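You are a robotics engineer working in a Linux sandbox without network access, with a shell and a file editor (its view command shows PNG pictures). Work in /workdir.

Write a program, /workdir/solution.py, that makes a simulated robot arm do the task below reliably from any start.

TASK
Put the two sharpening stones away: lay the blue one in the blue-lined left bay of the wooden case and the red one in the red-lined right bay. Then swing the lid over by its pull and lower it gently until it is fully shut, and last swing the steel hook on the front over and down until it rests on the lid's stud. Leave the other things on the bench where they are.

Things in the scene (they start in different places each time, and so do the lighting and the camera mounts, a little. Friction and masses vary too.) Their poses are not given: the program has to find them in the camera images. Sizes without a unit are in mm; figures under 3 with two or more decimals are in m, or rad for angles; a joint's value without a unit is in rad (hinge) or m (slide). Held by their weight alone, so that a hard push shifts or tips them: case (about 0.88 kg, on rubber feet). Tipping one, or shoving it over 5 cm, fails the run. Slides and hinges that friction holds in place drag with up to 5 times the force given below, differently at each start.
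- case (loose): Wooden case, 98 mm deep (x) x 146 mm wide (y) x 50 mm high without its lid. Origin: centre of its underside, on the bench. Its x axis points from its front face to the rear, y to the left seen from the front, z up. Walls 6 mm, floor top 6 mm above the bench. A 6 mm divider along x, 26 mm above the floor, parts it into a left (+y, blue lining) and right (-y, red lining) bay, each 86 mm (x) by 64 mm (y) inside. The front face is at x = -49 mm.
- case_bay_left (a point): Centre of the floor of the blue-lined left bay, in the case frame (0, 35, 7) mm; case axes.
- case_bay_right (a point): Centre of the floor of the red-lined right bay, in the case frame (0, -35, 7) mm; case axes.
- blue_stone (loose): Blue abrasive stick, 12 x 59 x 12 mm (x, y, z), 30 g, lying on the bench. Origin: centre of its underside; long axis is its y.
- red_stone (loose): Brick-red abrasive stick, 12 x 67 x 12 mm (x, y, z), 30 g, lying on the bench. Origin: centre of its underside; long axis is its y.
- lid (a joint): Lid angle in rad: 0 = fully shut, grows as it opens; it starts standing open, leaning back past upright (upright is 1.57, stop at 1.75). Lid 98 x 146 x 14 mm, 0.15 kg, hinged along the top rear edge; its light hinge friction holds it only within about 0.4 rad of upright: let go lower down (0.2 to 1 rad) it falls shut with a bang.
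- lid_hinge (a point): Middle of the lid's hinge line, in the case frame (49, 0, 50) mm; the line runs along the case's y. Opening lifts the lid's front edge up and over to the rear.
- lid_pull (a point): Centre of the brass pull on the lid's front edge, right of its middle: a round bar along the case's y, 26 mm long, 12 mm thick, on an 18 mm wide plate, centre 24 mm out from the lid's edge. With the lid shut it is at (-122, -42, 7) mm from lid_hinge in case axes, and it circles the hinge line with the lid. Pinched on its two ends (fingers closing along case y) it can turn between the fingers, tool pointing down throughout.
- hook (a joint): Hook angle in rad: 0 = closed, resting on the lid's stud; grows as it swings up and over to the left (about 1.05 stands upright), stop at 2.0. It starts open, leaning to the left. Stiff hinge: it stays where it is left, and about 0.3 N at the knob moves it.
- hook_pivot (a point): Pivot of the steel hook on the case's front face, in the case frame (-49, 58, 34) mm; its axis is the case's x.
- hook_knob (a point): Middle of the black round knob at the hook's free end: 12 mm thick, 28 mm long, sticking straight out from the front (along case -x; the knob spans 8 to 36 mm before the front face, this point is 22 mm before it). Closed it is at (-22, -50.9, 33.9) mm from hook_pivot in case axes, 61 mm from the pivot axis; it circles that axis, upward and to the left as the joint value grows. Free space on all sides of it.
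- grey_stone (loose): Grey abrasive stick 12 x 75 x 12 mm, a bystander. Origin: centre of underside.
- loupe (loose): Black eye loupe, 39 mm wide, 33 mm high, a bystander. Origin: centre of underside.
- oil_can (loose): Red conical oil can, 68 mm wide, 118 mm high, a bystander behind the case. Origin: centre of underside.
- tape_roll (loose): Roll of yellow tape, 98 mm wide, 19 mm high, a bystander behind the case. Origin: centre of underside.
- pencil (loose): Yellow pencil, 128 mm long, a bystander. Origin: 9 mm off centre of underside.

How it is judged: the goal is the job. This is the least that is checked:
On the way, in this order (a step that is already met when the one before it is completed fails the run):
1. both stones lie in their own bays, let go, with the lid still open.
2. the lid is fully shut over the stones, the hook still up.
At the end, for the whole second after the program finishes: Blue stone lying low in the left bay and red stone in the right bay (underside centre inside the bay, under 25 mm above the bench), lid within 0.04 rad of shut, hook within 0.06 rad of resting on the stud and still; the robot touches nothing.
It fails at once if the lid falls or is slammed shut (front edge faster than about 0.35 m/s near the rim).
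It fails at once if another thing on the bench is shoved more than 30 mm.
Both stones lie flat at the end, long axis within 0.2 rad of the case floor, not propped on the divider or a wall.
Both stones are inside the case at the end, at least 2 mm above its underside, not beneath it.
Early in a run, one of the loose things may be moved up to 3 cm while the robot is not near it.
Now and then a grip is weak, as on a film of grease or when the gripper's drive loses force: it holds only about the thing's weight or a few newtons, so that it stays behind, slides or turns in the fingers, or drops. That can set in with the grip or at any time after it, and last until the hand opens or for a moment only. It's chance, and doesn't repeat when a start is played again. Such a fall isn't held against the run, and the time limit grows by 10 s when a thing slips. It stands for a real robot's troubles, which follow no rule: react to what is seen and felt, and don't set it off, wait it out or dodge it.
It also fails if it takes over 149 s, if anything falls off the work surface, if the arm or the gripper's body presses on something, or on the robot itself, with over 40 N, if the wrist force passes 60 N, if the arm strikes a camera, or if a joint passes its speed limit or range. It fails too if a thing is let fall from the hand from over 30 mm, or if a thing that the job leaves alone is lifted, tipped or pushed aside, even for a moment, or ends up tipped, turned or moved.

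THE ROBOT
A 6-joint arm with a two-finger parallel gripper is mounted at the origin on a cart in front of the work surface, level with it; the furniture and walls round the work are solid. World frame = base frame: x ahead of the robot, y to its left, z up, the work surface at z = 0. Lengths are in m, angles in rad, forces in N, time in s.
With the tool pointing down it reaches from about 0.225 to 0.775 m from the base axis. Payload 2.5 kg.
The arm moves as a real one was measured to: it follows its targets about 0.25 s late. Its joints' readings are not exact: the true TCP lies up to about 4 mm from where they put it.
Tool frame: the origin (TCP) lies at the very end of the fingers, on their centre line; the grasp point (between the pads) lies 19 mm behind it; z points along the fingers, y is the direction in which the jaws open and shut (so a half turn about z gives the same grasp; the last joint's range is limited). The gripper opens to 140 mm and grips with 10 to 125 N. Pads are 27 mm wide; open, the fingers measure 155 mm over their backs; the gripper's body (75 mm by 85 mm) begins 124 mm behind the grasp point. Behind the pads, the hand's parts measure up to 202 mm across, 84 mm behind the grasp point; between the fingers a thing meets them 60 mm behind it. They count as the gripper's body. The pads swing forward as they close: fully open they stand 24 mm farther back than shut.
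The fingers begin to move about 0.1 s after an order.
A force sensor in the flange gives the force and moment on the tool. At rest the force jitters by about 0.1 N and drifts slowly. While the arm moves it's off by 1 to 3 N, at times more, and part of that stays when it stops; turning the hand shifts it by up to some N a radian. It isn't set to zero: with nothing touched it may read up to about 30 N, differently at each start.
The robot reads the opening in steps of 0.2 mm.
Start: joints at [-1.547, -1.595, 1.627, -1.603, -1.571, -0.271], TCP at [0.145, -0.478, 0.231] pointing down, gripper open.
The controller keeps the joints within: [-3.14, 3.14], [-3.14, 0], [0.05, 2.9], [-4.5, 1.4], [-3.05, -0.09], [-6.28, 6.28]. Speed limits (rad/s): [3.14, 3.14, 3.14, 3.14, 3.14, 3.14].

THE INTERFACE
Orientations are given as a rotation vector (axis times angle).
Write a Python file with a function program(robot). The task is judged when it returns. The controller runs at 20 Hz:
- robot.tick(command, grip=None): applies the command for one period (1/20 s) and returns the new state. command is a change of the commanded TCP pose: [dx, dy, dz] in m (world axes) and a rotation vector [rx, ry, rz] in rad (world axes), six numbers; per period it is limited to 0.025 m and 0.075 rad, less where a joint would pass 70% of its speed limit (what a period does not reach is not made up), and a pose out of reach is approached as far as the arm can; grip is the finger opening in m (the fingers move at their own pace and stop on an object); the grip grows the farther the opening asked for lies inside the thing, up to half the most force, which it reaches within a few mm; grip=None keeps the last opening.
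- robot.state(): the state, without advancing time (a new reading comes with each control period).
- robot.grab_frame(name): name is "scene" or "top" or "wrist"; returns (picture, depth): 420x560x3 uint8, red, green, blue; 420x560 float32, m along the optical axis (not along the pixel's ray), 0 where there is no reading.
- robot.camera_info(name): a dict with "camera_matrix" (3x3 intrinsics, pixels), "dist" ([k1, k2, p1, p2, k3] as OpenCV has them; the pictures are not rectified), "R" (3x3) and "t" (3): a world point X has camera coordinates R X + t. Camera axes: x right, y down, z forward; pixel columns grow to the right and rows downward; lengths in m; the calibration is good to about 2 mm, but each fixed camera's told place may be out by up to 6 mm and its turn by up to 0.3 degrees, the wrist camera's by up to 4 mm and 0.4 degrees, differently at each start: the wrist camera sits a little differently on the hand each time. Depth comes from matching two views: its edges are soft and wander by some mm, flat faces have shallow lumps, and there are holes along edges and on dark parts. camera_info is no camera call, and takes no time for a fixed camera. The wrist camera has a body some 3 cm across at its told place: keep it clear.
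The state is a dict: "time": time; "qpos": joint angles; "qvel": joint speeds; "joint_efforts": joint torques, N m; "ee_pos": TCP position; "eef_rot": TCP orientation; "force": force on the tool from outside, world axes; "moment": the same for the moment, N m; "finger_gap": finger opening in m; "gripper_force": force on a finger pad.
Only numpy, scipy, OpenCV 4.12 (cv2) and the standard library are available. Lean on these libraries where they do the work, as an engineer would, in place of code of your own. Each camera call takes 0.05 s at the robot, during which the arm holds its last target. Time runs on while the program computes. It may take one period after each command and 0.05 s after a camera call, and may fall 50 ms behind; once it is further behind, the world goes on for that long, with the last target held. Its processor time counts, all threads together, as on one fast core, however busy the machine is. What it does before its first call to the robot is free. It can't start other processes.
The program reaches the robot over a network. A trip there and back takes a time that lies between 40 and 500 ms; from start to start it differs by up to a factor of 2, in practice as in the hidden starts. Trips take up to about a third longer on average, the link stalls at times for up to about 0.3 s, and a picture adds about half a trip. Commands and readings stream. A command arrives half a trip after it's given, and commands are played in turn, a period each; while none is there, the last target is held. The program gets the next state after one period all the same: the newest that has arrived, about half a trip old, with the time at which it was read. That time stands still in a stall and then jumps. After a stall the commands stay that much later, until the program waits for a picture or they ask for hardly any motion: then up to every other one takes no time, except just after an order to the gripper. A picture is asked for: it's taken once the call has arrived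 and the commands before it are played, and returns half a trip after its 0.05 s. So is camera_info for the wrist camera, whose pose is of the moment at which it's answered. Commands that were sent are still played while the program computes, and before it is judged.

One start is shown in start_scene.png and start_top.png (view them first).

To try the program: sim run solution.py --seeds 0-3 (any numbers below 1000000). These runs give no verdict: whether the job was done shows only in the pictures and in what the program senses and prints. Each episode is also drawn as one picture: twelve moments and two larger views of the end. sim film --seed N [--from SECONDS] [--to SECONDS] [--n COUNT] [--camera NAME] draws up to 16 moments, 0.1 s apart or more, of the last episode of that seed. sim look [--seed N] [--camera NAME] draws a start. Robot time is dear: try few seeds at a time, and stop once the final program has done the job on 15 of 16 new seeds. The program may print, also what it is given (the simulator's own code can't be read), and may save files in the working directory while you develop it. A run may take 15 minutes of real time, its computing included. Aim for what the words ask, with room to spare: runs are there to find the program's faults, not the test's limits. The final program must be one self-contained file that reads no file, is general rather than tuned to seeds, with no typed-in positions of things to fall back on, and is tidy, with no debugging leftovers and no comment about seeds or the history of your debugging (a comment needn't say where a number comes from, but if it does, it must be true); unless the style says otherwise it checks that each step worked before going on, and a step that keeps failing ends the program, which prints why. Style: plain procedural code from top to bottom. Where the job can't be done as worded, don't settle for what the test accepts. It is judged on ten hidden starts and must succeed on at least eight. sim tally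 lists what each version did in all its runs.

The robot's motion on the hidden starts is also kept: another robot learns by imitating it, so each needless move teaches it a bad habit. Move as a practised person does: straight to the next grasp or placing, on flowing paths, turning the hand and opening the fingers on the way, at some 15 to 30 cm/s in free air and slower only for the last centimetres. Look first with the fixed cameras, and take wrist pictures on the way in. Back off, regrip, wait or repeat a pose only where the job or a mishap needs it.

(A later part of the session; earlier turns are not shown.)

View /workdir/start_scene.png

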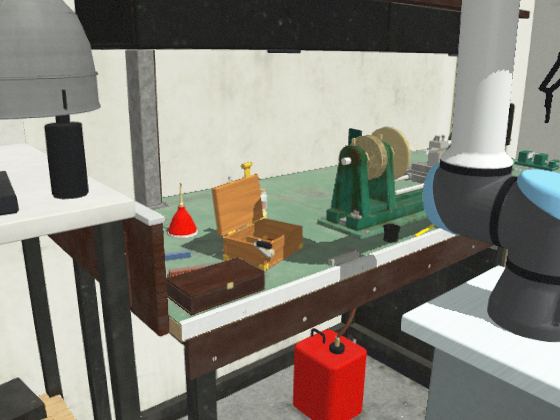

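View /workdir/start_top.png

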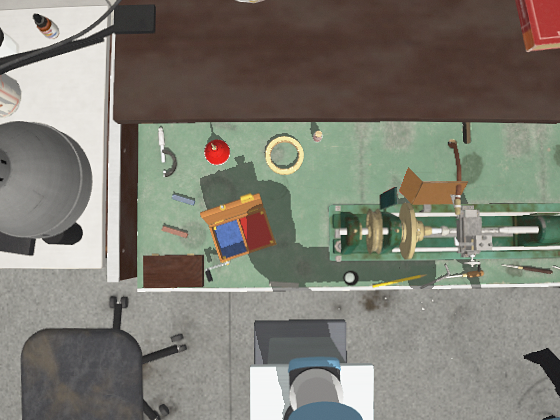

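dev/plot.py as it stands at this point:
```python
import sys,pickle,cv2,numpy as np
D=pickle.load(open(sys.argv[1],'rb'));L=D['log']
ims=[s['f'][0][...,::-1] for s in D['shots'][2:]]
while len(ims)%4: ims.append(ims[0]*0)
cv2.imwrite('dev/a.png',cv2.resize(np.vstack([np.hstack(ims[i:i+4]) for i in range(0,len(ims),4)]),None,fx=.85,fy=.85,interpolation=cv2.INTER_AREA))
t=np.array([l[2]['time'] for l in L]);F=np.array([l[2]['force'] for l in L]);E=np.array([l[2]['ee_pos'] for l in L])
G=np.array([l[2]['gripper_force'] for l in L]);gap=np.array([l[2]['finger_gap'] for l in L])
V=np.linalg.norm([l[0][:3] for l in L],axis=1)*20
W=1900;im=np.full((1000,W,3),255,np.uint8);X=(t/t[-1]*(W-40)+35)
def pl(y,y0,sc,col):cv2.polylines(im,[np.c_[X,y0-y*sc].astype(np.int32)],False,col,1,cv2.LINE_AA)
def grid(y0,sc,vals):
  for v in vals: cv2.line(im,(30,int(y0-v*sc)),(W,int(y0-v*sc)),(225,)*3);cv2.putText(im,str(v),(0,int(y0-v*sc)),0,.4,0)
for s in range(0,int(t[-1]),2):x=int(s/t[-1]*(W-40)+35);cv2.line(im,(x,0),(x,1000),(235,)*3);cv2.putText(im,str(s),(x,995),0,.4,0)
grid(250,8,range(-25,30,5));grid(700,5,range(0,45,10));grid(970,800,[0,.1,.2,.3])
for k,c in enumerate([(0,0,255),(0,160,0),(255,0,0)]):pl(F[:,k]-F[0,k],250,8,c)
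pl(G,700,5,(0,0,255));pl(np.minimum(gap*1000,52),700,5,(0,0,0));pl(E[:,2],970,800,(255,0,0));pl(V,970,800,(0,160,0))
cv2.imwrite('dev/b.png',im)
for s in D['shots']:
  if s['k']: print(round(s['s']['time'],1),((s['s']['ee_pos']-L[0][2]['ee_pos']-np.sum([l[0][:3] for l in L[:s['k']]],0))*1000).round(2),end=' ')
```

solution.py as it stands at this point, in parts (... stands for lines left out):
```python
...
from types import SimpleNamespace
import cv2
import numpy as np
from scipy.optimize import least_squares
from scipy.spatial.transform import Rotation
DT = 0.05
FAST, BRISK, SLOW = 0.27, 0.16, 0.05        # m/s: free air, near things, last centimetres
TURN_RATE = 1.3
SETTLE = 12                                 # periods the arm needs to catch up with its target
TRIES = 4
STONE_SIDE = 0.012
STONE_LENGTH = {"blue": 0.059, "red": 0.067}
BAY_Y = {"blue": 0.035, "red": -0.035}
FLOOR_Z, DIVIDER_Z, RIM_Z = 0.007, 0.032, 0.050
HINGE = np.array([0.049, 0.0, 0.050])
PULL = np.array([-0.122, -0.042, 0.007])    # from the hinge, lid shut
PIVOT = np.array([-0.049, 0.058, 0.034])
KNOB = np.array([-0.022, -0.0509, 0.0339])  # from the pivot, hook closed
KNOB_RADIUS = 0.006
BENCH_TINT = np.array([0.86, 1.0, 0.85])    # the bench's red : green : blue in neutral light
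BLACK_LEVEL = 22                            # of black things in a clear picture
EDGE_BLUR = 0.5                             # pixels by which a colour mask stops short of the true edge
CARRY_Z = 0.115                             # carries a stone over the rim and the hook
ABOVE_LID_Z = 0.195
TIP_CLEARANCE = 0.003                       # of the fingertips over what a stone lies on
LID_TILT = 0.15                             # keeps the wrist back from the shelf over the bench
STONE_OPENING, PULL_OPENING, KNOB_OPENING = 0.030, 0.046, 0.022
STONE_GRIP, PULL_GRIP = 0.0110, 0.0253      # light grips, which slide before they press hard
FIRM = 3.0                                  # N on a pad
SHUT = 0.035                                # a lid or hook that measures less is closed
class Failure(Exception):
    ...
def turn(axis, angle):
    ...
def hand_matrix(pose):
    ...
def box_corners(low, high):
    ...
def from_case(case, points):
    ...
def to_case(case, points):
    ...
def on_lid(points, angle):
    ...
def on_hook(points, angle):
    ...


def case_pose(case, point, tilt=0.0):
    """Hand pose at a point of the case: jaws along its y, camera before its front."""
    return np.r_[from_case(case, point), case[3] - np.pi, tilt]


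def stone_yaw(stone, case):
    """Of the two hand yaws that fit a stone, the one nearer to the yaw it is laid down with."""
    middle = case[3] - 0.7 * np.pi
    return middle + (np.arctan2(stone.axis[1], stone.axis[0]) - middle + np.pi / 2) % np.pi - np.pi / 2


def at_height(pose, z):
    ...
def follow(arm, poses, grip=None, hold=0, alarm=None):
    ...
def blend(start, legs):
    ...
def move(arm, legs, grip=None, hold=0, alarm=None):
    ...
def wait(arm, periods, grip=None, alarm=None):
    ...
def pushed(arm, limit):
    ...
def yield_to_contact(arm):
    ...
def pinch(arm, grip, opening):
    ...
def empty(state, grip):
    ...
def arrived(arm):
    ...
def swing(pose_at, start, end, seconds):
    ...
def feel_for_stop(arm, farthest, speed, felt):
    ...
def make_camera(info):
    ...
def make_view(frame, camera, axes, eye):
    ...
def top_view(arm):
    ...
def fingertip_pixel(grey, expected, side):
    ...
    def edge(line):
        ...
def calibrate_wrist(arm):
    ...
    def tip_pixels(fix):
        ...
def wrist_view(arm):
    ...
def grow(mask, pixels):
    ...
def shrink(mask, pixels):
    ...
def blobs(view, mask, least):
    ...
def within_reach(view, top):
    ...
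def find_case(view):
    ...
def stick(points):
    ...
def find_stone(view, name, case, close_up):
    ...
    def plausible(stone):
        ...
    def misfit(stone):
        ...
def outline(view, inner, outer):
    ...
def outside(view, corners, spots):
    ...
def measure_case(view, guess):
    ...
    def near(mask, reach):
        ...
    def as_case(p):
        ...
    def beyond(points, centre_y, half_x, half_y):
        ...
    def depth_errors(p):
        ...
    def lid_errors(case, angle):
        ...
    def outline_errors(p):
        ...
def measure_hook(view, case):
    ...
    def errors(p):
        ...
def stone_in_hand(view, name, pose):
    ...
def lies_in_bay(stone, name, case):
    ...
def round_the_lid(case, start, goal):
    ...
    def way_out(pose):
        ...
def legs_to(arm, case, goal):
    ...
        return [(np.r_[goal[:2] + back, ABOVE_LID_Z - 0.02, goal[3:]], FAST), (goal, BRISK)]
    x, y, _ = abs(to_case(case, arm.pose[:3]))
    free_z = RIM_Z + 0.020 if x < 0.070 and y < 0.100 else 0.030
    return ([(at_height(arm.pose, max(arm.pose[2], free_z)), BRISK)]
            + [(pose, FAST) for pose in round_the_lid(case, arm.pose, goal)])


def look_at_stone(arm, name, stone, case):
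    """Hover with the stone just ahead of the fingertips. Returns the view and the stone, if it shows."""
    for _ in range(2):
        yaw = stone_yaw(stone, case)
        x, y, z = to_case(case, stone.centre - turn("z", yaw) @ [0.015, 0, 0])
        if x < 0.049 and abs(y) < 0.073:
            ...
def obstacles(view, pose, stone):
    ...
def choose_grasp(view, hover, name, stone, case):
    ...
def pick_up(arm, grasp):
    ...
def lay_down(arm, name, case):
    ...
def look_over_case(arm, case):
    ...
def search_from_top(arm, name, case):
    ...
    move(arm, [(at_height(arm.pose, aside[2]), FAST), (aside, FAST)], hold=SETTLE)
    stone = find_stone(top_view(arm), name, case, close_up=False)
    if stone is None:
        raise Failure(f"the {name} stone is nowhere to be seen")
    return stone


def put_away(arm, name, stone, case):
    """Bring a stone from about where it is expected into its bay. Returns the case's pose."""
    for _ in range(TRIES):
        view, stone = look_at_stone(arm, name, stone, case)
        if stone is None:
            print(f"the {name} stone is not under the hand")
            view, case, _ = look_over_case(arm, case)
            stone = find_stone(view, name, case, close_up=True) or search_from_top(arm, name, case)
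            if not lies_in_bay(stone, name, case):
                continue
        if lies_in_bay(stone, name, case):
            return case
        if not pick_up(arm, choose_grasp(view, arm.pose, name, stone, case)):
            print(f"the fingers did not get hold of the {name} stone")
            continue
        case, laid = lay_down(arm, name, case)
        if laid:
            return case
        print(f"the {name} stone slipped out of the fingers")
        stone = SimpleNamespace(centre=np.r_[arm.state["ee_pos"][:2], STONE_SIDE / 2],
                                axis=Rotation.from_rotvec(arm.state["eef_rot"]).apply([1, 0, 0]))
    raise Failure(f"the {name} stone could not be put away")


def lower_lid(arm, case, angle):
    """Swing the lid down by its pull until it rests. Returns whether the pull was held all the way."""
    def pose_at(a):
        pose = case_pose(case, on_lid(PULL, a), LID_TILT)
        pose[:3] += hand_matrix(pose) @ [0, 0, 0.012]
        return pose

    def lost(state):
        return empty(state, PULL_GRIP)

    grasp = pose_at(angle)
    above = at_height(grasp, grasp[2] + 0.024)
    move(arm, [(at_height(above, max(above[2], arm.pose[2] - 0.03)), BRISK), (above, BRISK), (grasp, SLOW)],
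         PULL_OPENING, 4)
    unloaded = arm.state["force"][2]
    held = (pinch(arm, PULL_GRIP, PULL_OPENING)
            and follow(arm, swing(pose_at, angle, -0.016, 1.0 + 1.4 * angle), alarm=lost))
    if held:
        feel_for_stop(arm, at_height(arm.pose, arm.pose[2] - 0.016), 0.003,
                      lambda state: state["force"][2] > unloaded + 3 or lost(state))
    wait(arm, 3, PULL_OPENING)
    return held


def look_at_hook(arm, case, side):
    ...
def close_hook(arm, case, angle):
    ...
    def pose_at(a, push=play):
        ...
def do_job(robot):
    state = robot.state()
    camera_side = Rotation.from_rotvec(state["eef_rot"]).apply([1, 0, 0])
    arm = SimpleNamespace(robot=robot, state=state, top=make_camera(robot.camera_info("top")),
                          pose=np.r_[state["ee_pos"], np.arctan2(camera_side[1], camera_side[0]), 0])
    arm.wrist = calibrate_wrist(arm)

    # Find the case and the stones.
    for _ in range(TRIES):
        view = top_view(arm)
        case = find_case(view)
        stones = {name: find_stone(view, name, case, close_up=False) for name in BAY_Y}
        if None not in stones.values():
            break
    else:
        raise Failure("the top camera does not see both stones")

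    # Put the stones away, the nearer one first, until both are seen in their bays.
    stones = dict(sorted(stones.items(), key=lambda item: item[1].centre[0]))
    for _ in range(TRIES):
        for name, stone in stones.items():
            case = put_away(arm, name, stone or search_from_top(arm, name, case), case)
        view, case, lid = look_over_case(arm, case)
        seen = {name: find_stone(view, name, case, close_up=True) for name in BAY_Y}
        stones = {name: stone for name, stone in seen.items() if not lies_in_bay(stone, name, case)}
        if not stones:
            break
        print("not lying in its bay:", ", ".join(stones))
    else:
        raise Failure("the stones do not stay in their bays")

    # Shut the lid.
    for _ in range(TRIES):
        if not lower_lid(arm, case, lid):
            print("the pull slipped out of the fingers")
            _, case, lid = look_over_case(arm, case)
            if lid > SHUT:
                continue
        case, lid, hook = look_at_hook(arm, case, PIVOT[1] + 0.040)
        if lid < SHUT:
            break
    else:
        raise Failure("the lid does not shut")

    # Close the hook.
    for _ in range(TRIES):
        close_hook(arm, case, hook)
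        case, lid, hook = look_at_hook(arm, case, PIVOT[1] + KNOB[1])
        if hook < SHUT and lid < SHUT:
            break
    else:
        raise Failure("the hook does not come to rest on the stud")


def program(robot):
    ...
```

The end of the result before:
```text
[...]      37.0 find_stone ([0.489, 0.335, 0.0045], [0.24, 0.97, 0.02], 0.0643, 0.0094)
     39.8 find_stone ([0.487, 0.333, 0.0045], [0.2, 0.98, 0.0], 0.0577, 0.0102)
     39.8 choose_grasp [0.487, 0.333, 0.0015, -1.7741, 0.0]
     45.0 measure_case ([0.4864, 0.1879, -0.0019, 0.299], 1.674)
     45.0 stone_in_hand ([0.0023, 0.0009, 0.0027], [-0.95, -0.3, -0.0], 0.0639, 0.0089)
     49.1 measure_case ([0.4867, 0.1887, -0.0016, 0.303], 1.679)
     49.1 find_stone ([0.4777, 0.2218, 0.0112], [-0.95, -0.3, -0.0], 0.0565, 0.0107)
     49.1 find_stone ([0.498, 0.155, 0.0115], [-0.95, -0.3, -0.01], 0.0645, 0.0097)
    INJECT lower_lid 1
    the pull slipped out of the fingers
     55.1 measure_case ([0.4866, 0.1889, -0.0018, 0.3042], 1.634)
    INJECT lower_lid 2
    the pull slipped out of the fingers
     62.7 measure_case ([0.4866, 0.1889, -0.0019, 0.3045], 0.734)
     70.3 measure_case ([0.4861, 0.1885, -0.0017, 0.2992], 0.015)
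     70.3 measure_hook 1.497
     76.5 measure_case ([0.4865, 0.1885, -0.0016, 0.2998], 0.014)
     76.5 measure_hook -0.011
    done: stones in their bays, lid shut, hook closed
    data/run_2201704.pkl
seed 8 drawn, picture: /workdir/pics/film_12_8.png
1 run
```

```bash
cd /workdir; python3 - <<'E'
s=open('solution.py').read()
a=s.index("def put_away");b=s.index("def lower_lid")
s=s[:a]+'''def put_away(arm, name, stone, case):
    """Bring a stone into its bay from about where it was seen (None: not known). Returns the case's pose."""
    for _ in range(TRIES):
        if stone is None:
            view, case, _ = look_over_case(arm, case)
            stone = find_stone(view, name, case, close_up=True) or search_from_top(arm, name, case)
            if lies_in_bay(stone, name, case):
                return case
        view, stone = look_at_stone(arm, name, stone, case)
        if stone is None:
            print(f"the {name} stone is not under the hand")
            continue
        if not pick_up(arm, choose_grasp(view, arm.pose, name, stone, case)):
            print(f"the fingers did not get hold of the {name} stone")
            continue
        case, laid = lay_down(arm, name, case)
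        if laid:
            return case
        print(f"the {name} stone slipped out of the fingers")
        if arm.state["ee_pos"][2] > stone.centre[2] + 0.05:     # it fell, and may have bounced anywhere
            stone = None
    raise Failure(f"the {name} stone could not be put away")


'''+s[b:]
s=s.replace("stone or search_from_top(arm, name, case), case)","stone, case)")
open('solution.py','w').write(s)
E
python3 dev/plot.py data/run_2201704.pkl; cat solution.py
```

View /workdir/dev/b.png

```text
7.0 [ 0.01 -0.01  0.05] 13.0 [-0.   -0.02  0.01] 15.6 [-0.03  0.08 -0.01] 18.5 [ 0.03 -0.01  0.02] 23.4 [-0.03  0.09 -0.02] 28.1 [-0.06 -0.04  0.05] 34.3 [ 0.02 -0.02  0.  ] 37.0 [-0.    0.04 -0.01] 39.8 [ 0.01 -0.04  0.07] 44.9 [-0.03  0.07 -0.02] 49.1 [-0.02  0.01 -0.07] 55.1 [-0.06 -0.02 -0.03] 62.6 [-0.08 -0.01 -0.04] 70.2 [ 0.02 -0.03  0.  ] 76.4 [-0.01  0.   -0.03] """Put two sharpening stones into their case, shut its lid and close its hook.

The top camera gives rough places; the wrist camera measures each thing on the way in.
A hand pose is [x, y, z, yaw, tilt]: yaw is the side on which the wrist camera sits, and a
positive tilt leans the hand's top to that side. Lengths are in m, angles in rad.
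"""
from types import SimpleNamespace

import cv2
import numpy as np
from scipy.optimize import least_squares
from scipy.spatial.transform import Rotation

DT = 0.05
FAST, BRISK, SLOW = 0.27, 0.16, 0.05        # m/s: free air, near things, last centimetres
TURN_RATE = 1.3
SETTLE = 12                                 # periods the arm needs to catch up with its target
TRIES = 4

STONE_SIDE = 0.012
STONE_LENGTH = {"blue": 0.059, "red": 0.067}
BAY_Y = {"blue": 0.035, "red": -0.035}
FLOOR_Z, DIVIDER_Z, RIM_Z = 0.007, 0.032, 0.050
HINGE = np.array([0.049, 0.0, 0.050])
PULL = np.array([-0.122, -0.042, 0.007])    # from the hinge, lid shut
PIVOT = np.array([-0.049, 0.058, 0.034])
KNOB = np.array([-0.022, -0.0509, 0.0339])  # from the pivot, hook closed
KNOB_RADIUS = 0.006
BENCH_TINT = np.array([0.86, 1.0, 0.85])    # the bench's red : green : blue in neutral light
BLACK_LEVEL = 22                            # of black things in a clear picture
EDGE_BLUR = 0.5                             # pixels by which a colour mask stops short of the true edge

CARRY_Z = 0.115                             # carries a stone over the rim and the hook
ABOVE_LID_Z = 0.195
TIP_CLEARANCE = 0.003                       # of the fingertips over what a stone lies on
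LID_TILT = 0.15                             # keeps the wrist back from the shelf over the bench
STONE_OPENING, PULL_OPENING, KNOB_OPENING = 0.030, 0.046, 0.022
STONE_GRIP, PULL_GRIP = 0.0110, 0.0253      # light grips, which slide before they press hard
FIRM = 3.0                                  # N on a pad
SHUT = 0.035                                # a lid or hook that measures less is closed


class Failure(Exception):
    """A step kept failing; the message says which."""


# ---------------------------------------------------------------- geometry

def turn(axis, angle):
    return Rotation.from_euler(axis, angle).as_matrix()


def hand_matrix(pose):
    return turn("z", pose[3]) @ turn("y", pose[4]) @ turn("x", np.pi)


def box_corners(low, high):
    return np.array(np.meshgrid(*zip(low, high))).reshape(3, -1).T


def from_case(case, points):
    """Case frame to world; a case is [x, y, z, yaw]."""
    return np.asarray(points) @ turn("z", case[3]).T + case[:3]


def to_case(case, points):
    return (points - case[:3]) @ turn("z", case[3])


def on_lid(points, angle):
    return HINGE + points @ turn("y", angle).T


def on_hook(points, angle):
    return PIVOT + points @ turn("x", -angle).T


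def case_pose(case, point, tilt=0.0):
    """Hand pose at a point of the case: jaws along its y, camera before its front."""
    return np.r_[from_case(case, point), case[3] - np.pi, tilt]


def stone_yaw(stone, case):
    """Of the two hand yaws that fit a stone, the one nearer to the yaw it is laid down with."""
    middle = case[3] - 0.7 * np.pi
    return middle + (np.arctan2(stone.axis[1], stone.axis[0]) - middle + np.pi / 2) % np.pi - np.pi / 2


def at_height(pose, z):
    return np.r_[pose[:2], z, pose[3:]]


# ---------------------------------------------------------------- motion

def follow(arm, poses, grip=None, hold=0, alarm=None):
    """Stream poses, then hold the last. Returns False as soon as alarm(state) is true."""
    for pose in list(poses) + [poses[-1]] * hold:
        twist = Rotation.from_matrix(hand_matrix(pose) @ hand_matrix(arm.pose).T).as_rotvec()
        arm.state = arm.robot.tick(np.r_[pose[:3] - arm.pose[:3], twist], grip)
        arm.pose = pose
        if alarm and alarm(arm.state):
            return False
    return True


def blend(start, legs):
    """Poses, one a period, along legs of (pose, speed), with rounded corners and ends."""
    poses, times = [start], [0.0]
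    for pose, speed in legs:
        step = pose - poses[-1]
        times.append(times[-1] + max(np.linalg.norm(step[:3]) / speed,
                                     np.linalg.norm(step[3:]) / TURN_RATE, 1e-3))
        poses.append(pose)
    window = np.hanning(9)[1:-1]
    clock = np.arange(1 - len(window), np.ceil(times[-1] / DT) + len(window)) * DT
    return np.transpose([np.convolve(np.interp(clock, times, values), window / window.sum(), "valid")
                         for values in np.transpose(poses)])[1:]


def move(arm, legs, grip=None, hold=0, alarm=None):
    return follow(arm, blend(arm.pose, legs), grip, hold, alarm)


def wait(arm, periods, grip=None, alarm=None):
    return follow(arm, [arm.pose] * periods, grip, alarm=alarm)


def pushed(arm, limit):
    """An alarm for a force that differs from the present one by more than limit."""
    rest = arm.state["force"].copy()
    return lambda state: np.linalg.norm(state["force"] - rest) > limit


def yield_to_contact(arm):
    """Take the target back to where the hand was last felt to be."""
    move(arm, [(np.r_[arm.state["ee_pos"], arm.pose[3:]], FAST)])


def pinch(arm, grip, opening):
    """Close the fingers to grip, and afresh if the hold feels weak. Returns whether they hold something."""
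    for attempt in range(TRIES):
        if attempt:
            print("the grip feels weak")
            wait(arm, 40, opening, alarm=lambda state: state["finger_gap"] > opening - 0.003)
        wait(arm, 40, grip, alarm=lambda state: state["finger_gap"] < grip + 0.0025)
        closed = arm.state["time"]
        wait(arm, 20, alarm=lambda state: state["gripper_force"] > FIRM or state["time"] > closed + 0.3)
        if arm.state["gripper_force"] > FIRM or empty(arm.state, grip):
            break
    return not empty(arm.state, grip)


def empty(state, grip):
    return state["gripper_force"] < 0.1 and state["finger_gap"] < grip + 0.0003


def arrived(arm):
    return np.linalg.norm(arm.state["ee_pos"] - arm.pose[:3]) < 0.0003


def swing(pose_at, start, end, seconds):
    """Poses along a hinge's arc, starting briskly and ending gently."""
    u = np.linspace(0, 1, int(seconds / DT) + 1)[1:]
    return [pose_at(angle) for angle in end + (start - end) * (1 - u) ** 3 * (1 + 3 * u)]


def feel_for_stop(arm, farthest, speed, felt):
    """Wait for felt(state) at the end of a swing; if it does not come, creep on towards a pose until it does."""
    wait(arm, 30, alarm=lambda state: felt(state) or arrived(arm))
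    if not felt(arm.state):
        move(arm, [(farthest, speed)], hold=SETTLE, alarm=felt)


# ---------------------------------------------------------------- cameras

def make_camera(info):
    grid = np.dstack(np.meshgrid(np.arange(560.0), np.arange(420.0)))
    flat = cv2.undistortPoints(grid.reshape(-1, 1, 2), info["camera_matrix"], info["dist"])
    rays = np.dstack([flat.reshape(grid.shape), np.ones(grid.shape[:2])]).astype(np.float32)
    return SimpleNamespace(rays=rays, matrix=info["camera_matrix"], dist=info["dist"],
                           axes=info["R"].T, eye=-info["R"].T @ info["t"])


def make_view(frame, camera, axes, eye):
    """A picture as world points and masks of the colours that matter, cleared of haze and of the light's tint."""
    picture, depth = frame
    haze = max(np.percentile(picture[::4, ::4].min(2), 1) - BLACK_LEVEL, 0.0)
    picture = cv2.subtract(picture, (haze, haze, haze, 0))
    sample = np.ascontiguousarray(picture[::4, ::4])
    green = cv2.inRange(cv2.cvtColor(sample, cv2.COLOR_RGB2HSV), (35, 15, 60), (90, 100, 250)) > 0
    if green.sum() < 200:
        raise Failure("the camera does not see the bench")
    tint = np.median(sample[green] / sample[green][:, 1:2], axis=0)
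    picture = cv2.transform(picture, np.diag(BENCH_TINT / tint))
    hue, sat, val = cv2.split(cv2.cvtColor(picture, cv2.COLOR_RGB2HSV))
    blue = (hue > 95) & (hue < 130) & (sat > 16) & (val > 40)
    pale_red = (hue > 2) & (hue < 16) & (sat > 45) & (sat < 116) & (val > 40)
    brick = (hue > 2) & (hue < 10) & (sat > 45) & (sat < 185) & (val > 40)
    return SimpleNamespace(
        rays=camera.rays, focal=camera.matrix[0, 0], axes=axes, eye=eye, known=depth > 0, val=val,
        points=cv2.transform(camera.rays * depth[..., None], np.c_[axes, eye]),
        bench=(hue > 35) & (hue < 90) & (sat > 15) & (val > 40),
        wood=(hue > 9) & (hue < 22) & (sat > 112) & (val > 35),
        dull=(sat < 70) & (val < 110),
        lining={"blue": blue & (sat > 68), "red": ((hue < 6) | (hue > 170)) & (sat > 85) & (val > 40)},
        stone_top={"blue": blue & (sat < 80), "red": pale_red},
        stone={"blue": blue, "red": pale_red | brick})


def top_view(arm):
    return make_view(arm.robot.grab_frame("top"), arm.top, arm.top.axes, arm.top.eye)


def fingertip_pixel(grey, expected, side):
    """Where the inner corner of the dark fingertip on this side (-1 or 1) shows."""
    u, v = np.round(expected).astype(int)
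    patch = grey[v - 25:v + 50, u - 25:u + 26][:, ::side].astype(float)
    floor, finger = np.median(patch[45:65, :8]), np.median(patch[45:65, 40:])
    dark = np.clip((floor - patch) / max(floor - finger, 1), 0, 1)

    def edge(line):
        first = np.argmax(line > 0.6)
        return first + 1.5 - line[first - 2:first + 2].sum()

    column = int(np.median([edge(row) for row in dark[45:60]]))
    top = np.median([edge(line) for line in dark.T[column + 5:column + 12]])
    rows = np.arange(int(top) + 4, int(top) + 30)
    slope, offset = np.polyfit(rows, [edge(dark[row]) for row in rows], 1)
    return u + side * (slope * top + offset - 25), v - 25 + top


def calibrate_wrist(arm):
    """The wrist camera in the tool frame, corrected so that the open fingertips are where it sees them."""
    camera = make_camera(arm.robot.camera_info("wrist"))
    grey = cv2.cvtColor(arm.robot.grab_frame("wrist")[0], cv2.COLOR_RGB2GRAY)
    hand = hand_matrix(arm.pose)
    axes, eye = hand.T @ camera.axes, hand.T @ (camera.eye - arm.pose[:3])
    tips = np.array([[0.0135, side * arm.state["finger_gap"] / 2, -0.0252] for side in (-1, 1)])

    def tip_pixels(fix):
        seen = (tips - eye - fix[:3]) @ axes @ turn("z", fix[3])
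        return cv2.projectPoints(seen, np.zeros(3), np.zeros(3), camera.matrix, camera.dist)[0][:, 0]

    found = [fingertip_pixel(grey, pixel, side) for pixel, side in zip(tip_pixels(np.zeros(4)), (-1, 1))]
    fix = least_squares(lambda fix: (tip_pixels(fix) - found).ravel(), np.zeros(4)).x
    if np.linalg.norm(fix[:3]) > 0.012:
        raise Failure("the fingertips are not where the wrist camera should see them")
    camera.axes, camera.eye = axes @ turn("z", fix[3]), eye + fix[:3]
    return camera


def wrist_view(arm):
    """A wrist picture with the arm at rest, levelled on the bench, whose height it also gives."""
    for _ in range(TRIES):
        frame = arm.robot.grab_frame("wrist")
        arm.state = arm.robot.state()
        if arrived(arm):
            break
    tcp, hand = arm.state["ee_pos"], Rotation.from_rotvec(arm.state["eef_rot"]).as_matrix()
    view = make_view(frame, arm.wrist, hand @ arm.wrist.axes, tcp + hand @ arm.wrist.eye)
    bench = view.points[view.bench & view.known & (abs(view.points[..., 2]) < 0.012)][::20] - tcp
    if len(bench) < 100:
        raise Failure("the wrist camera does not see the bench")
    plane = least_squares(lambda p: bench[:, :2] @ p[:2] + p[2] - bench[:, 2], [0, 0, -tcp[2]],
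                          loss="cauchy", f_scale=0.002).x
    level = Rotation.from_rotvec([-plane[1], plane[0], 0]).as_matrix()
    view.axes, view.eye = level @ view.axes, tcp + level @ (view.eye - tcp)
    view.points = cv2.transform(view.points, np.c_[level, tcp - level @ tcp])
    view.bench_z = tcp[2] + plane[2]
    return view


# ---------------------------------------------------------------- finding things

def grow(mask, pixels):
    return cv2.dilate(mask.astype(np.uint8), np.ones((2 * pixels + 1,) * 2, np.uint8)) > 0


def shrink(mask, pixels):
    """The mask without its specks, pinholes and rim."""
    return ~grow(cv2.medianBlur(mask.astype(np.uint8), 5) == 0, pixels)


def blobs(view, mask, least):
    """World points of each patch of the mask with at least so many pixels, largest first."""
    _, labels, stats, _ = cv2.connectedComponentsWithStats(mask.astype(np.uint8), connectivity=4)
    order = 1 + np.argsort(-stats[1:, cv2.CC_STAT_AREA])
    patches = [view.points[(labels == k) & view.known] for k in order[:20] if stats[k, cv2.CC_STAT_AREA] >= least]
    return [points for points in patches if len(points) > least / 2]


def within_reach(view, top):
    """Mask of what stands on the bench, below the given height, where the hand can get at it."""
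    x, y, z = cv2.split(view.points)
    return view.known & (z > -0.015) & (z < top) & (np.hypot(x, y) > 0.225) & (np.hypot(x, y) < 0.775)


def find_case(view):
    """Rough pose of the open case from its two linings in a top view."""
    low = within_reach(view, 0.035)
    blue, red = ([points.mean(0) for points in blobs(view, view.lining[name] & low, 250)]
                 for name in ("blue", "red"))
    for left in blue:
        for right in red:
            across = left - right
            if abs(np.linalg.norm(across) - 0.070) < 0.015:
                return np.r_[(left + right)[:2] / 2, 0.0, np.arctan2(-across[0], across[1])]
    raise Failure("the top camera does not see the open case")


def stick(points):
    """Centre, long axis and size of a stone from points on its upper faces."""
    mean = points.mean(0, dtype=float)
    along, across = np.linalg.eigh(np.cov(points[:, :2].T))[1].T[::-1]
    s, t = (points[:, :2] - mean[:2]) @ along, (points[:, :2] - mean[:2]) @ across
    slope = np.polyfit(s, points[:, 2], 1)[0]
    (s0, s1), (t0, t1) = np.percentile(s, [1, 99]), np.percentile(t, [4, 96])
    top = np.percentile(points[:, 2] - slope * (s - (s0 + s1) / 2), 65)
    stretch = np.hypot(1, slope)
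    centre = np.r_[mean[:2] + along * (s0 + s1) / 2 + across * (t0 + t1) / 2, top - STONE_SIDE / 2 * stretch]
    return SimpleNamespace(centre=centre, axis=np.r_[along, slope] / stretch,
                           length=(s1 - s0) * stretch, width=t1 - t0)


def find_stone(view, name, case, close_up):
    """The stone of this colour near the case, or None. Only a close-up tells it apart in or on the case."""
    def plausible(stone):
        x, y, z = abs(to_case(case, stone.centre))
        return (0.5 < stone.length / STONE_LENGTH[name] < 1.2 and 0.006 < stone.width < 0.018
                and (np.hypot(x, y) < 0.4 and z < 0.016 or x < 0.065 and y < 0.095))
< truncated lines 331-431 >
    surface = view.points[on_knob]
    ray = surface - view.eye
    core = surface + np.pi / 4 * KNOB_RADIUS * ray / np.linalg.norm(ray, axis=1)[:, None]
    x, y, z = (to_case(case, core) - PIVOT).T
    on_arc = (abs(x - KNOB[0]) < 0.010) & (abs(np.hypot(y, z) - np.hypot(*KNOB[1:])) < 0.008) & (z > 0.02)
    if on_arc.sum() < 60:
        raise Failure("the wrist camera does not see the hook's knob")
    rough = np.median(np.arctan2(z[on_arc], -y[on_arc])) - np.arctan2(KNOB[2], -KNOB[1])

    on_knob[on_knob] = on_arc
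    black = view.dull & (view.val < np.median(view.val[on_knob]) + 22)
    spots = outline(view, black, ~black & grow(on_knob, 2))
    knob = KNOB + [[end, KNOB_RADIUS * np.cos(a), KNOB_RADIUS * np.sin(a)]
                   for end in (-0.03, 0.03) for a in np.linspace(0, 2 * np.pi, 24, endpoint=False)]

    def errors(p):
        return np.r_[outside(view, from_case(case, on_hook(knob, p[0])), spots), 30 * (p[0] - rough)]

    return least_squares(errors, [rough], loss="cauchy").x[0]


def stone_in_hand(view, name, pose):
    """The held stone, its centre measured from the TCP; taken to be as grasped if too little shows."""
    mask = view.stone[name] & view.known & (abs(view.points[..., 2] - pose[2]) < 0.045)
    points = view.points[mask & shrink(mask, 2)] - pose[:3]
    x, y, _ = (points @ hand_matrix(pose)).T
    points = points[(abs(x) < 0.06) & (abs(y) < 0.005)]
    if len(points) < 200:
        return SimpleNamespace(centre=np.array([0, 0, STONE_SIDE / 2 - TIP_CLEARANCE]), axis=hand_matrix(pose)[:, 0])
    return stick(points)


def lies_in_bay(stone, name, case):
    if stone is None:
        return False
    x, y, z = to_case(case, stone.centre)
    return (abs(x) < 0.043 and abs(y - BAY_Y[name]) < 0.032
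            and z < FLOOR_Z + STONE_SIDE / 2 + 0.004 and abs(stone.axis[2]) < 0.12)


# ---------------------------------------------------------------- the steps

def round_the_lid(case, start, goal):
    """Hand poses at carrying height from start to goal that pass round the open lid, turning evenly."""
    def way_out(pose):
        x, y, _ = to_case(case, pose[:3])
        if x < 0.020 or (x < 0.049 and abs(y) < 0.073):
            return []
        return [[x, np.copysign(max(abs(y), 0.135), y), CARRY_Z], [-0.015, np.copysign(0.135, y), CARRY_Z]]

    out, back = way_out(start), way_out(goal)
    if out and back and out[1] == back[1]:
        out, back = out[:1], back[:1]
    places = [np.r_[start[:2], max(start[2], CARRY_Z - 0.015)]]
    places += [from_case(case, point) for point in out + back[::-1]] + [goal[:3]]
    if out:
        places[:2] = [np.r_[places[1][:2], places[0][2]]]
    way = np.r_[0, np.cumsum(np.linalg.norm(np.diff(places, axis=0), axis=1) + 1e-6)]
    return [np.r_[place, start[3:] + (goal[3:] - start[3:]) * done / way[-1]] for place, done in zip(places, way)]


def legs_to(arm, case, goal):
    """Legs to a pose at about carrying height: over the lid if the hand is that high, else round it."""
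    if arm.pose[2] > ABOVE_LID_Z - 0.02:
        back = (arm.pose - goal)[:2]
        back *= 0.04 / max(np.linalg.norm(back), 0.04)
        return [(np.r_[goal[:2] + back, ABOVE_LID_Z - 0.02, goal[3:]], FAST), (goal, BRISK)]
    x, y, _ = abs(to_case(case, arm.pose[:3]))
    free_z = RIM_Z + 0.020 if x < 0.070 and y < 0.100 else 0.030
    return ([(at_height(arm.pose, max(arm.pose[2], free_z)), BRISK)]
            + [(pose, FAST) for pose in round_the_lid(case, arm.pose, goal)])


def look_at_stone(arm, name, stone, case):
    """Hover with the stone just ahead of the fingertips. Returns the view and the stone, if it shows."""
    for _ in range(2):
        yaw = stone_yaw(stone, case)
        x, y, z = to_case(case, stone.centre - turn("z", yaw) @ [0.015, 0, 0])
        if x < 0.049 and abs(y) < 0.073:
            x = min(x, 0.0)
        hover = np.r_[from_case(case, [x, y, max(z + 0.06, CARRY_Z - 0.02)]), yaw, 0]
        move(arm, legs_to(arm, case, hover), STONE_OPENING, SETTLE)
        view = wrist_view(arm)
        expected, stone = stone, find_stone(view, name, case, close_up=True)
        if stone is None or (np.linalg.norm((stone.centre - expected.centre)[:2]) < 0.05
                             and abs(stone_yaw(stone, case) - yaw) < 0.6):
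            break
    return view, stone


def obstacles(view, pose, stone):
    """Points of whatever stands on the bench round a stone, without the stone and the hand at pose."""
    to_tool = np.c_[hand_matrix(pose).T, -pose[:3] @ hand_matrix(pose)]
    x, y, z = cv2.split(cv2.transform(view.points, to_tool))
    hand = view.known & ~view.wood & (abs(x) < 0.05) & (abs(y) < 0.075) & (z < 0.01)
    height = view.points[..., 2].copy()
    smooth = cv2.morphologyEx(height, cv2.MORPH_GRADIENT, np.ones((3, 3))) < 0.008
    points = view.points[view.known & smooth & ~grow(hand, 6) & (height > view.bench_z + 0.006)][::3]
    offset = points - stone.centre
    along = np.clip(offset @ stone.axis, -stone.length / 2, stone.length / 2)
    distance = np.linalg.norm(offset - along[:, None] * stone.axis, axis=1)
    return points[(distance > STONE_SIDE) & (np.hypot(offset[:, 0], offset[:, 1]) < 0.1)]


def choose_grasp(view, hover, name, stone, case):
    """Hand pose on the stone, as near its middle as the things round it leave room for."""
    points = obstacles(view, hover, stone)
    yaw = stone_yaw(stone, case)
    options = []
    for along in (0, 0.006, -0.006, 0.012, -0.012, 0.018, -0.018):
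        for across in (0, 0.006, -0.006):
            pose = np.r_[stone.centre + along * stone.axis + across * turn("z", yaw)[:, 1], yaw, 0]
            pose[2] = max(pose[2] - STONE_SIDE / 2, view.bench_z) + TIP_CLEARANCE
            x, y, z = ((points - pose[:3]) @ hand_matrix(pose)).T
            x, y, height = abs(x[z < -0.003]), abs(y[z < -0.003]), -z[z < -0.003]
            under_pads = (x < 0.0135) & (abs(y - STONE_OPENING / 2 - 0.004) < 0.004)
            by_hand = ((x < np.select([height > 0.138, height > 0.060], [0.045, 0.025], 0.017))
                       & (y < np.where(height > 0.060, 0.060, STONE_OPENING / 2 + 0.012)))
            options.append((under_pads.sum() > 8, by_hand.sum() // 4, abs(along) + 4 * abs(across), tuple(pose)))
    blocked, *_, pose = min(options)
    if blocked:
        raise Failure(f"the fingers have no room beside the {name} stone")
    return np.array(pose)


def pick_up(arm, grasp):
    """Come down on a stone and pinch it. Returns whether it is held."""
    legs = [(at_height(grasp, max(grasp[2] + 0.03, RIM_Z + 0.01)), BRISK),
            (at_height(grasp, grasp[2] + 0.025), BRISK), (grasp, SLOW)]
    if not move(arm, legs, hold=3, alarm=pushed(arm, 10)):
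        yield_to_contact(arm)
        return False
    return pinch(arm, STONE_GRIP, STONE_OPENING)


def lay_down(arm, name, case):
    """Carry the held stone to its bay and let it go. Returns the case's pose and whether it got there."""
    for _ in range(TRIES):
        hover = case_pose(case, [-0.018, BAY_Y[name], CARRY_Z])
        if not move(arm, legs_to(arm, case, hover), hold=SETTLE, alarm=lambda state: empty(state, STONE_GRIP)):
            return case, False
        view = wrist_view(arm)
        case, _ = measure_case(view, case)
        if empty(arm.state, STONE_GRIP):
            return case, False

        held = stone_in_hand(view, name, arm.pose)
        lowest = held.centre[2] - (STONE_SIDE + abs(held.axis[2]) * STONE_LENGTH[name]) / 2
        ahead = held.centre @ turn("z", case[3])[:, 0]
        place = case_pose(case, [np.clip(-ahead, -0.020, 0.012), BAY_Y[name],
                                 FLOOR_Z + max(0.001 - lowest, TIP_CLEARANCE)])
        legs = [(at_height(place, CARRY_Z - 0.035), BRISK), (at_height(place, place[2] + 0.02), BRISK), (place, SLOW)]
        if not move(arm, legs, hold=4, alarm=pushed(arm, 10)):
            yield_to_contact(arm)
        if arm.pose[2] < place[2] + 0.015:
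            wait(arm, 3, STONE_OPENING)
            return case, True
        print(f"the {name} stone met something on its way into the bay")
    raise Failure(f"the {name} stone does not go into its bay")


def look_over_case(arm, case):
    """Rise to where both bays and the pull show. Returns the view, the case and the lid's angle."""
    over = case_pose(case, [0.030, PULL[1], ABOVE_LID_Z], LID_TILT)
    clear = at_height(arm.pose, max(arm.pose[2], RIM_Z + 0.020))
    x, y, _ = to_case(case, arm.pose[:3])
    share = 0.5 if x < 0.020 and abs(y) < 0.073 else 0.0
    risen = at_height(arm.pose + share * (over - arm.pose), ABOVE_LID_Z - 0.015)
    path = blend(arm.pose, [(clear, BRISK), (risen, FAST), (over, BRISK)])
    out_of_bay = 1 + np.argmax(path[:, 2] > RIM_Z + 0.040)
    follow(arm, path[:out_of_bay])
    follow(arm, path[out_of_bay:], PULL_OPENING, SETTLE)
    view = wrist_view(arm)
    return (view, *measure_case(view, case))


def search_from_top(arm, name, case):
    """Draw the arm back out of the top camera's way and look for a stone."""
    aside = case_pose(case, [-0.15, -0.06, ABOVE_LID_Z])
    move(arm, [(at_height(arm.pose, aside[2]), FAST), (aside, FAST)], hold=SETTLE)
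    stone = find_stone(top_view(arm), name, case, close_up=False)
    if stone is None:
        raise Failure(f"the {name} stone is nowhere to be seen")
    return stone


def put_away(arm, name, stone, case):
    """Bring a stone into its bay from about where it was seen (None: not known). Returns the case's pose."""
    for _ in range(TRIES):
        if stone is None:
            view, case, _ = look_over_case(arm, case)
            stone = find_stone(view, name, case, close_up=True) or search_from_top(arm, name, case)
            if lies_in_bay(stone, name, case):
                return case
        view, stone = look_at_stone(arm, name, stone, case)
        if stone is None:
            print(f"the {name} stone is not under the hand")
            continue
        if not pick_up(arm, choose_grasp(view, arm.pose, name, stone, case)):
            print(f"the fingers did not get hold of the {name} stone")
            continue
        case, laid = lay_down(arm, name, case)
        if laid:
            return case
        print(f"the {name} stone slipped out of the fingers")
        if arm.state["ee_pos"][2] > stone.centre[2] + 0.05:     # it fell, and may have bounced anywhere
            stone = None
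    raise Failure(f"the {name} stone could not be put away")


def lower_lid(arm, case, angle):
    """Swing the lid down by its pull until it rests. Returns whether the pull was held all the way."""
    def pose_at(a):
        pose = case_pose(case, on_lid(PULL, a), LID_TILT)
        pose[:3] += hand_matrix(pose) @ [0, 0, 0.012]
        return pose

    def lost(state):
        return empty(state, PULL_GRIP)

    grasp = pose_at(angle)
    above = at_height(grasp, grasp[2] + 0.024)
    move(arm, [(at_height(above, max(above[2], arm.pose[2] - 0.03)), BRISK), (above, BRISK), (grasp, SLOW)],
         PULL_OPENING, 4)
    unloaded = arm.state["force"][2]
    held = (pinch(arm, PULL_GRIP, PULL_OPENING)
            and follow(arm, swing(pose_at, angle, -0.016, 1.0 + 1.4 * angle), alarm=lost))
    if held:
        feel_for_stop(arm, at_height(arm.pose, arm.pose[2] - 0.016), 0.003,
                      lambda state: state["force"][2] > unloaded + 3 or lost(state))
    wait(arm, 3, PULL_OPENING)
    return held


def look_at_hook(arm, case, side):
    """Rise to above the case's front, side m to the left. Returns the case and the lid's and hook's angles."""
    over = case_pose(case, [-0.060, side, CARRY_Z + 0.010])
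    risen = at_height(arm.pose, max(arm.pose[2], CARRY_Z - 0.010))
    move(arm, [(risen, BRISK), (over, BRISK)], hold=SETTLE)
    view = wrist_view(arm)
    case, lid = measure_case(view, case)
    return case, lid, measure_hook(view, case)


def close_hook(arm, case, angle):
    """Straddle the knob and push it over with the left finger until the stud stops it."""
    play = KNOB_OPENING / 2 - KNOB_RADIUS

    def pose_at(a, push=play):
        # The finger rises faster than the knob at first, so that friction lifts the hook and does not jam it.
        x, y, z = on_hook(KNOB, a) - [0.008, push, 0.006 + 0.005 * a * a]
        return case_pose(case, [x, y, max(z, RIM_Z)])

    start = pose_at(angle, push=0.0)
    above = at_height(start, start[2] + 0.035)
    move(arm, [(above, BRISK), (start, 1.5 * SLOW), (pose_at(angle), SLOW / 2)], KNOB_OPENING)
    resting = pushed(arm, 4)
    follow(arm, swing(pose_at, angle, -0.045, 0.8 + 0.9 * angle))
    feel_for_stop(arm, pose_at(-0.12), 0.002, resting)
    move(arm, [(pose_at(0.0, push=0.0), SLOW)])


def do_job(robot):
    state = robot.state()
    camera_side = Rotation.from_rotvec(state["eef_rot"]).apply([1, 0, 0])
    arm = SimpleNamespace(robot=robot, state=state, top=make_camera(robot.camera_info("top")),
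                          pose=np.r_[state["ee_pos"], np.arctan2(camera_side[1], camera_side[0]), 0])
    arm.wrist = calibrate_wrist(arm)

    # Find the case and the stones.
    for _ in range(TRIES):
        view = top_view(arm)
        case = find_case(view)
        stones = {name: find_stone(view, name, case, close_up=False) for name in BAY_Y}
        if None not in stones.values():
            break
    else:
        raise Failure("the top camera does not see both stones")

    # Put the stones away, the nearer one first, until both are seen in their bays.
    stones = dict(sorted(stones.items(), key=lambda item: item[1].centre[0]))
    for _ in range(TRIES):
        for name, stone in stones.items():
            case = put_away(arm, name, stone, case)
        view, case, lid = look_over_case(arm, case)
        seen = {name: find_stone(view, name, case, close_up=True) for name in BAY_Y}
        stones = {name: stone for name, stone in seen.items() if not lies_in_bay(stone, name, case)}
        if not stones:
            break
        print("not lying in its bay:", ", ".join(stones))
    else:
        raise Failure("the stones do not stay in their bays")

    # Shut the lid.
    for _ in range(TRIES):
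        if not lower_lid(arm, case, lid):
            print("the pull slipped out of the fingers")
            _, case, lid = look_over_case(arm, case)
            if lid > SHUT:
                continue
        case, lid, hook = look_at_hook(arm, case, PIVOT[1] + 0.040)
        if lid < SHUT:
            break
    else:
        raise Failure("the lid does not shut")

    # Close the hook.
    for _ in range(TRIES):
        close_hook(arm, case, hook)
        case, lid, hook = look_at_hook(arm, case, PIVOT[1] + KNOB[1])
        if hook < SHUT and lid < SHUT:
            break
    else:
        raise Failure("the hook does not come to rest on the stud")


def program(robot):
    try:
        do_job(robot)
        print("done: stones in their bays, lid shut, hook closed")
    except Failure as reason:
        print(f"stopped: {reason}")
```

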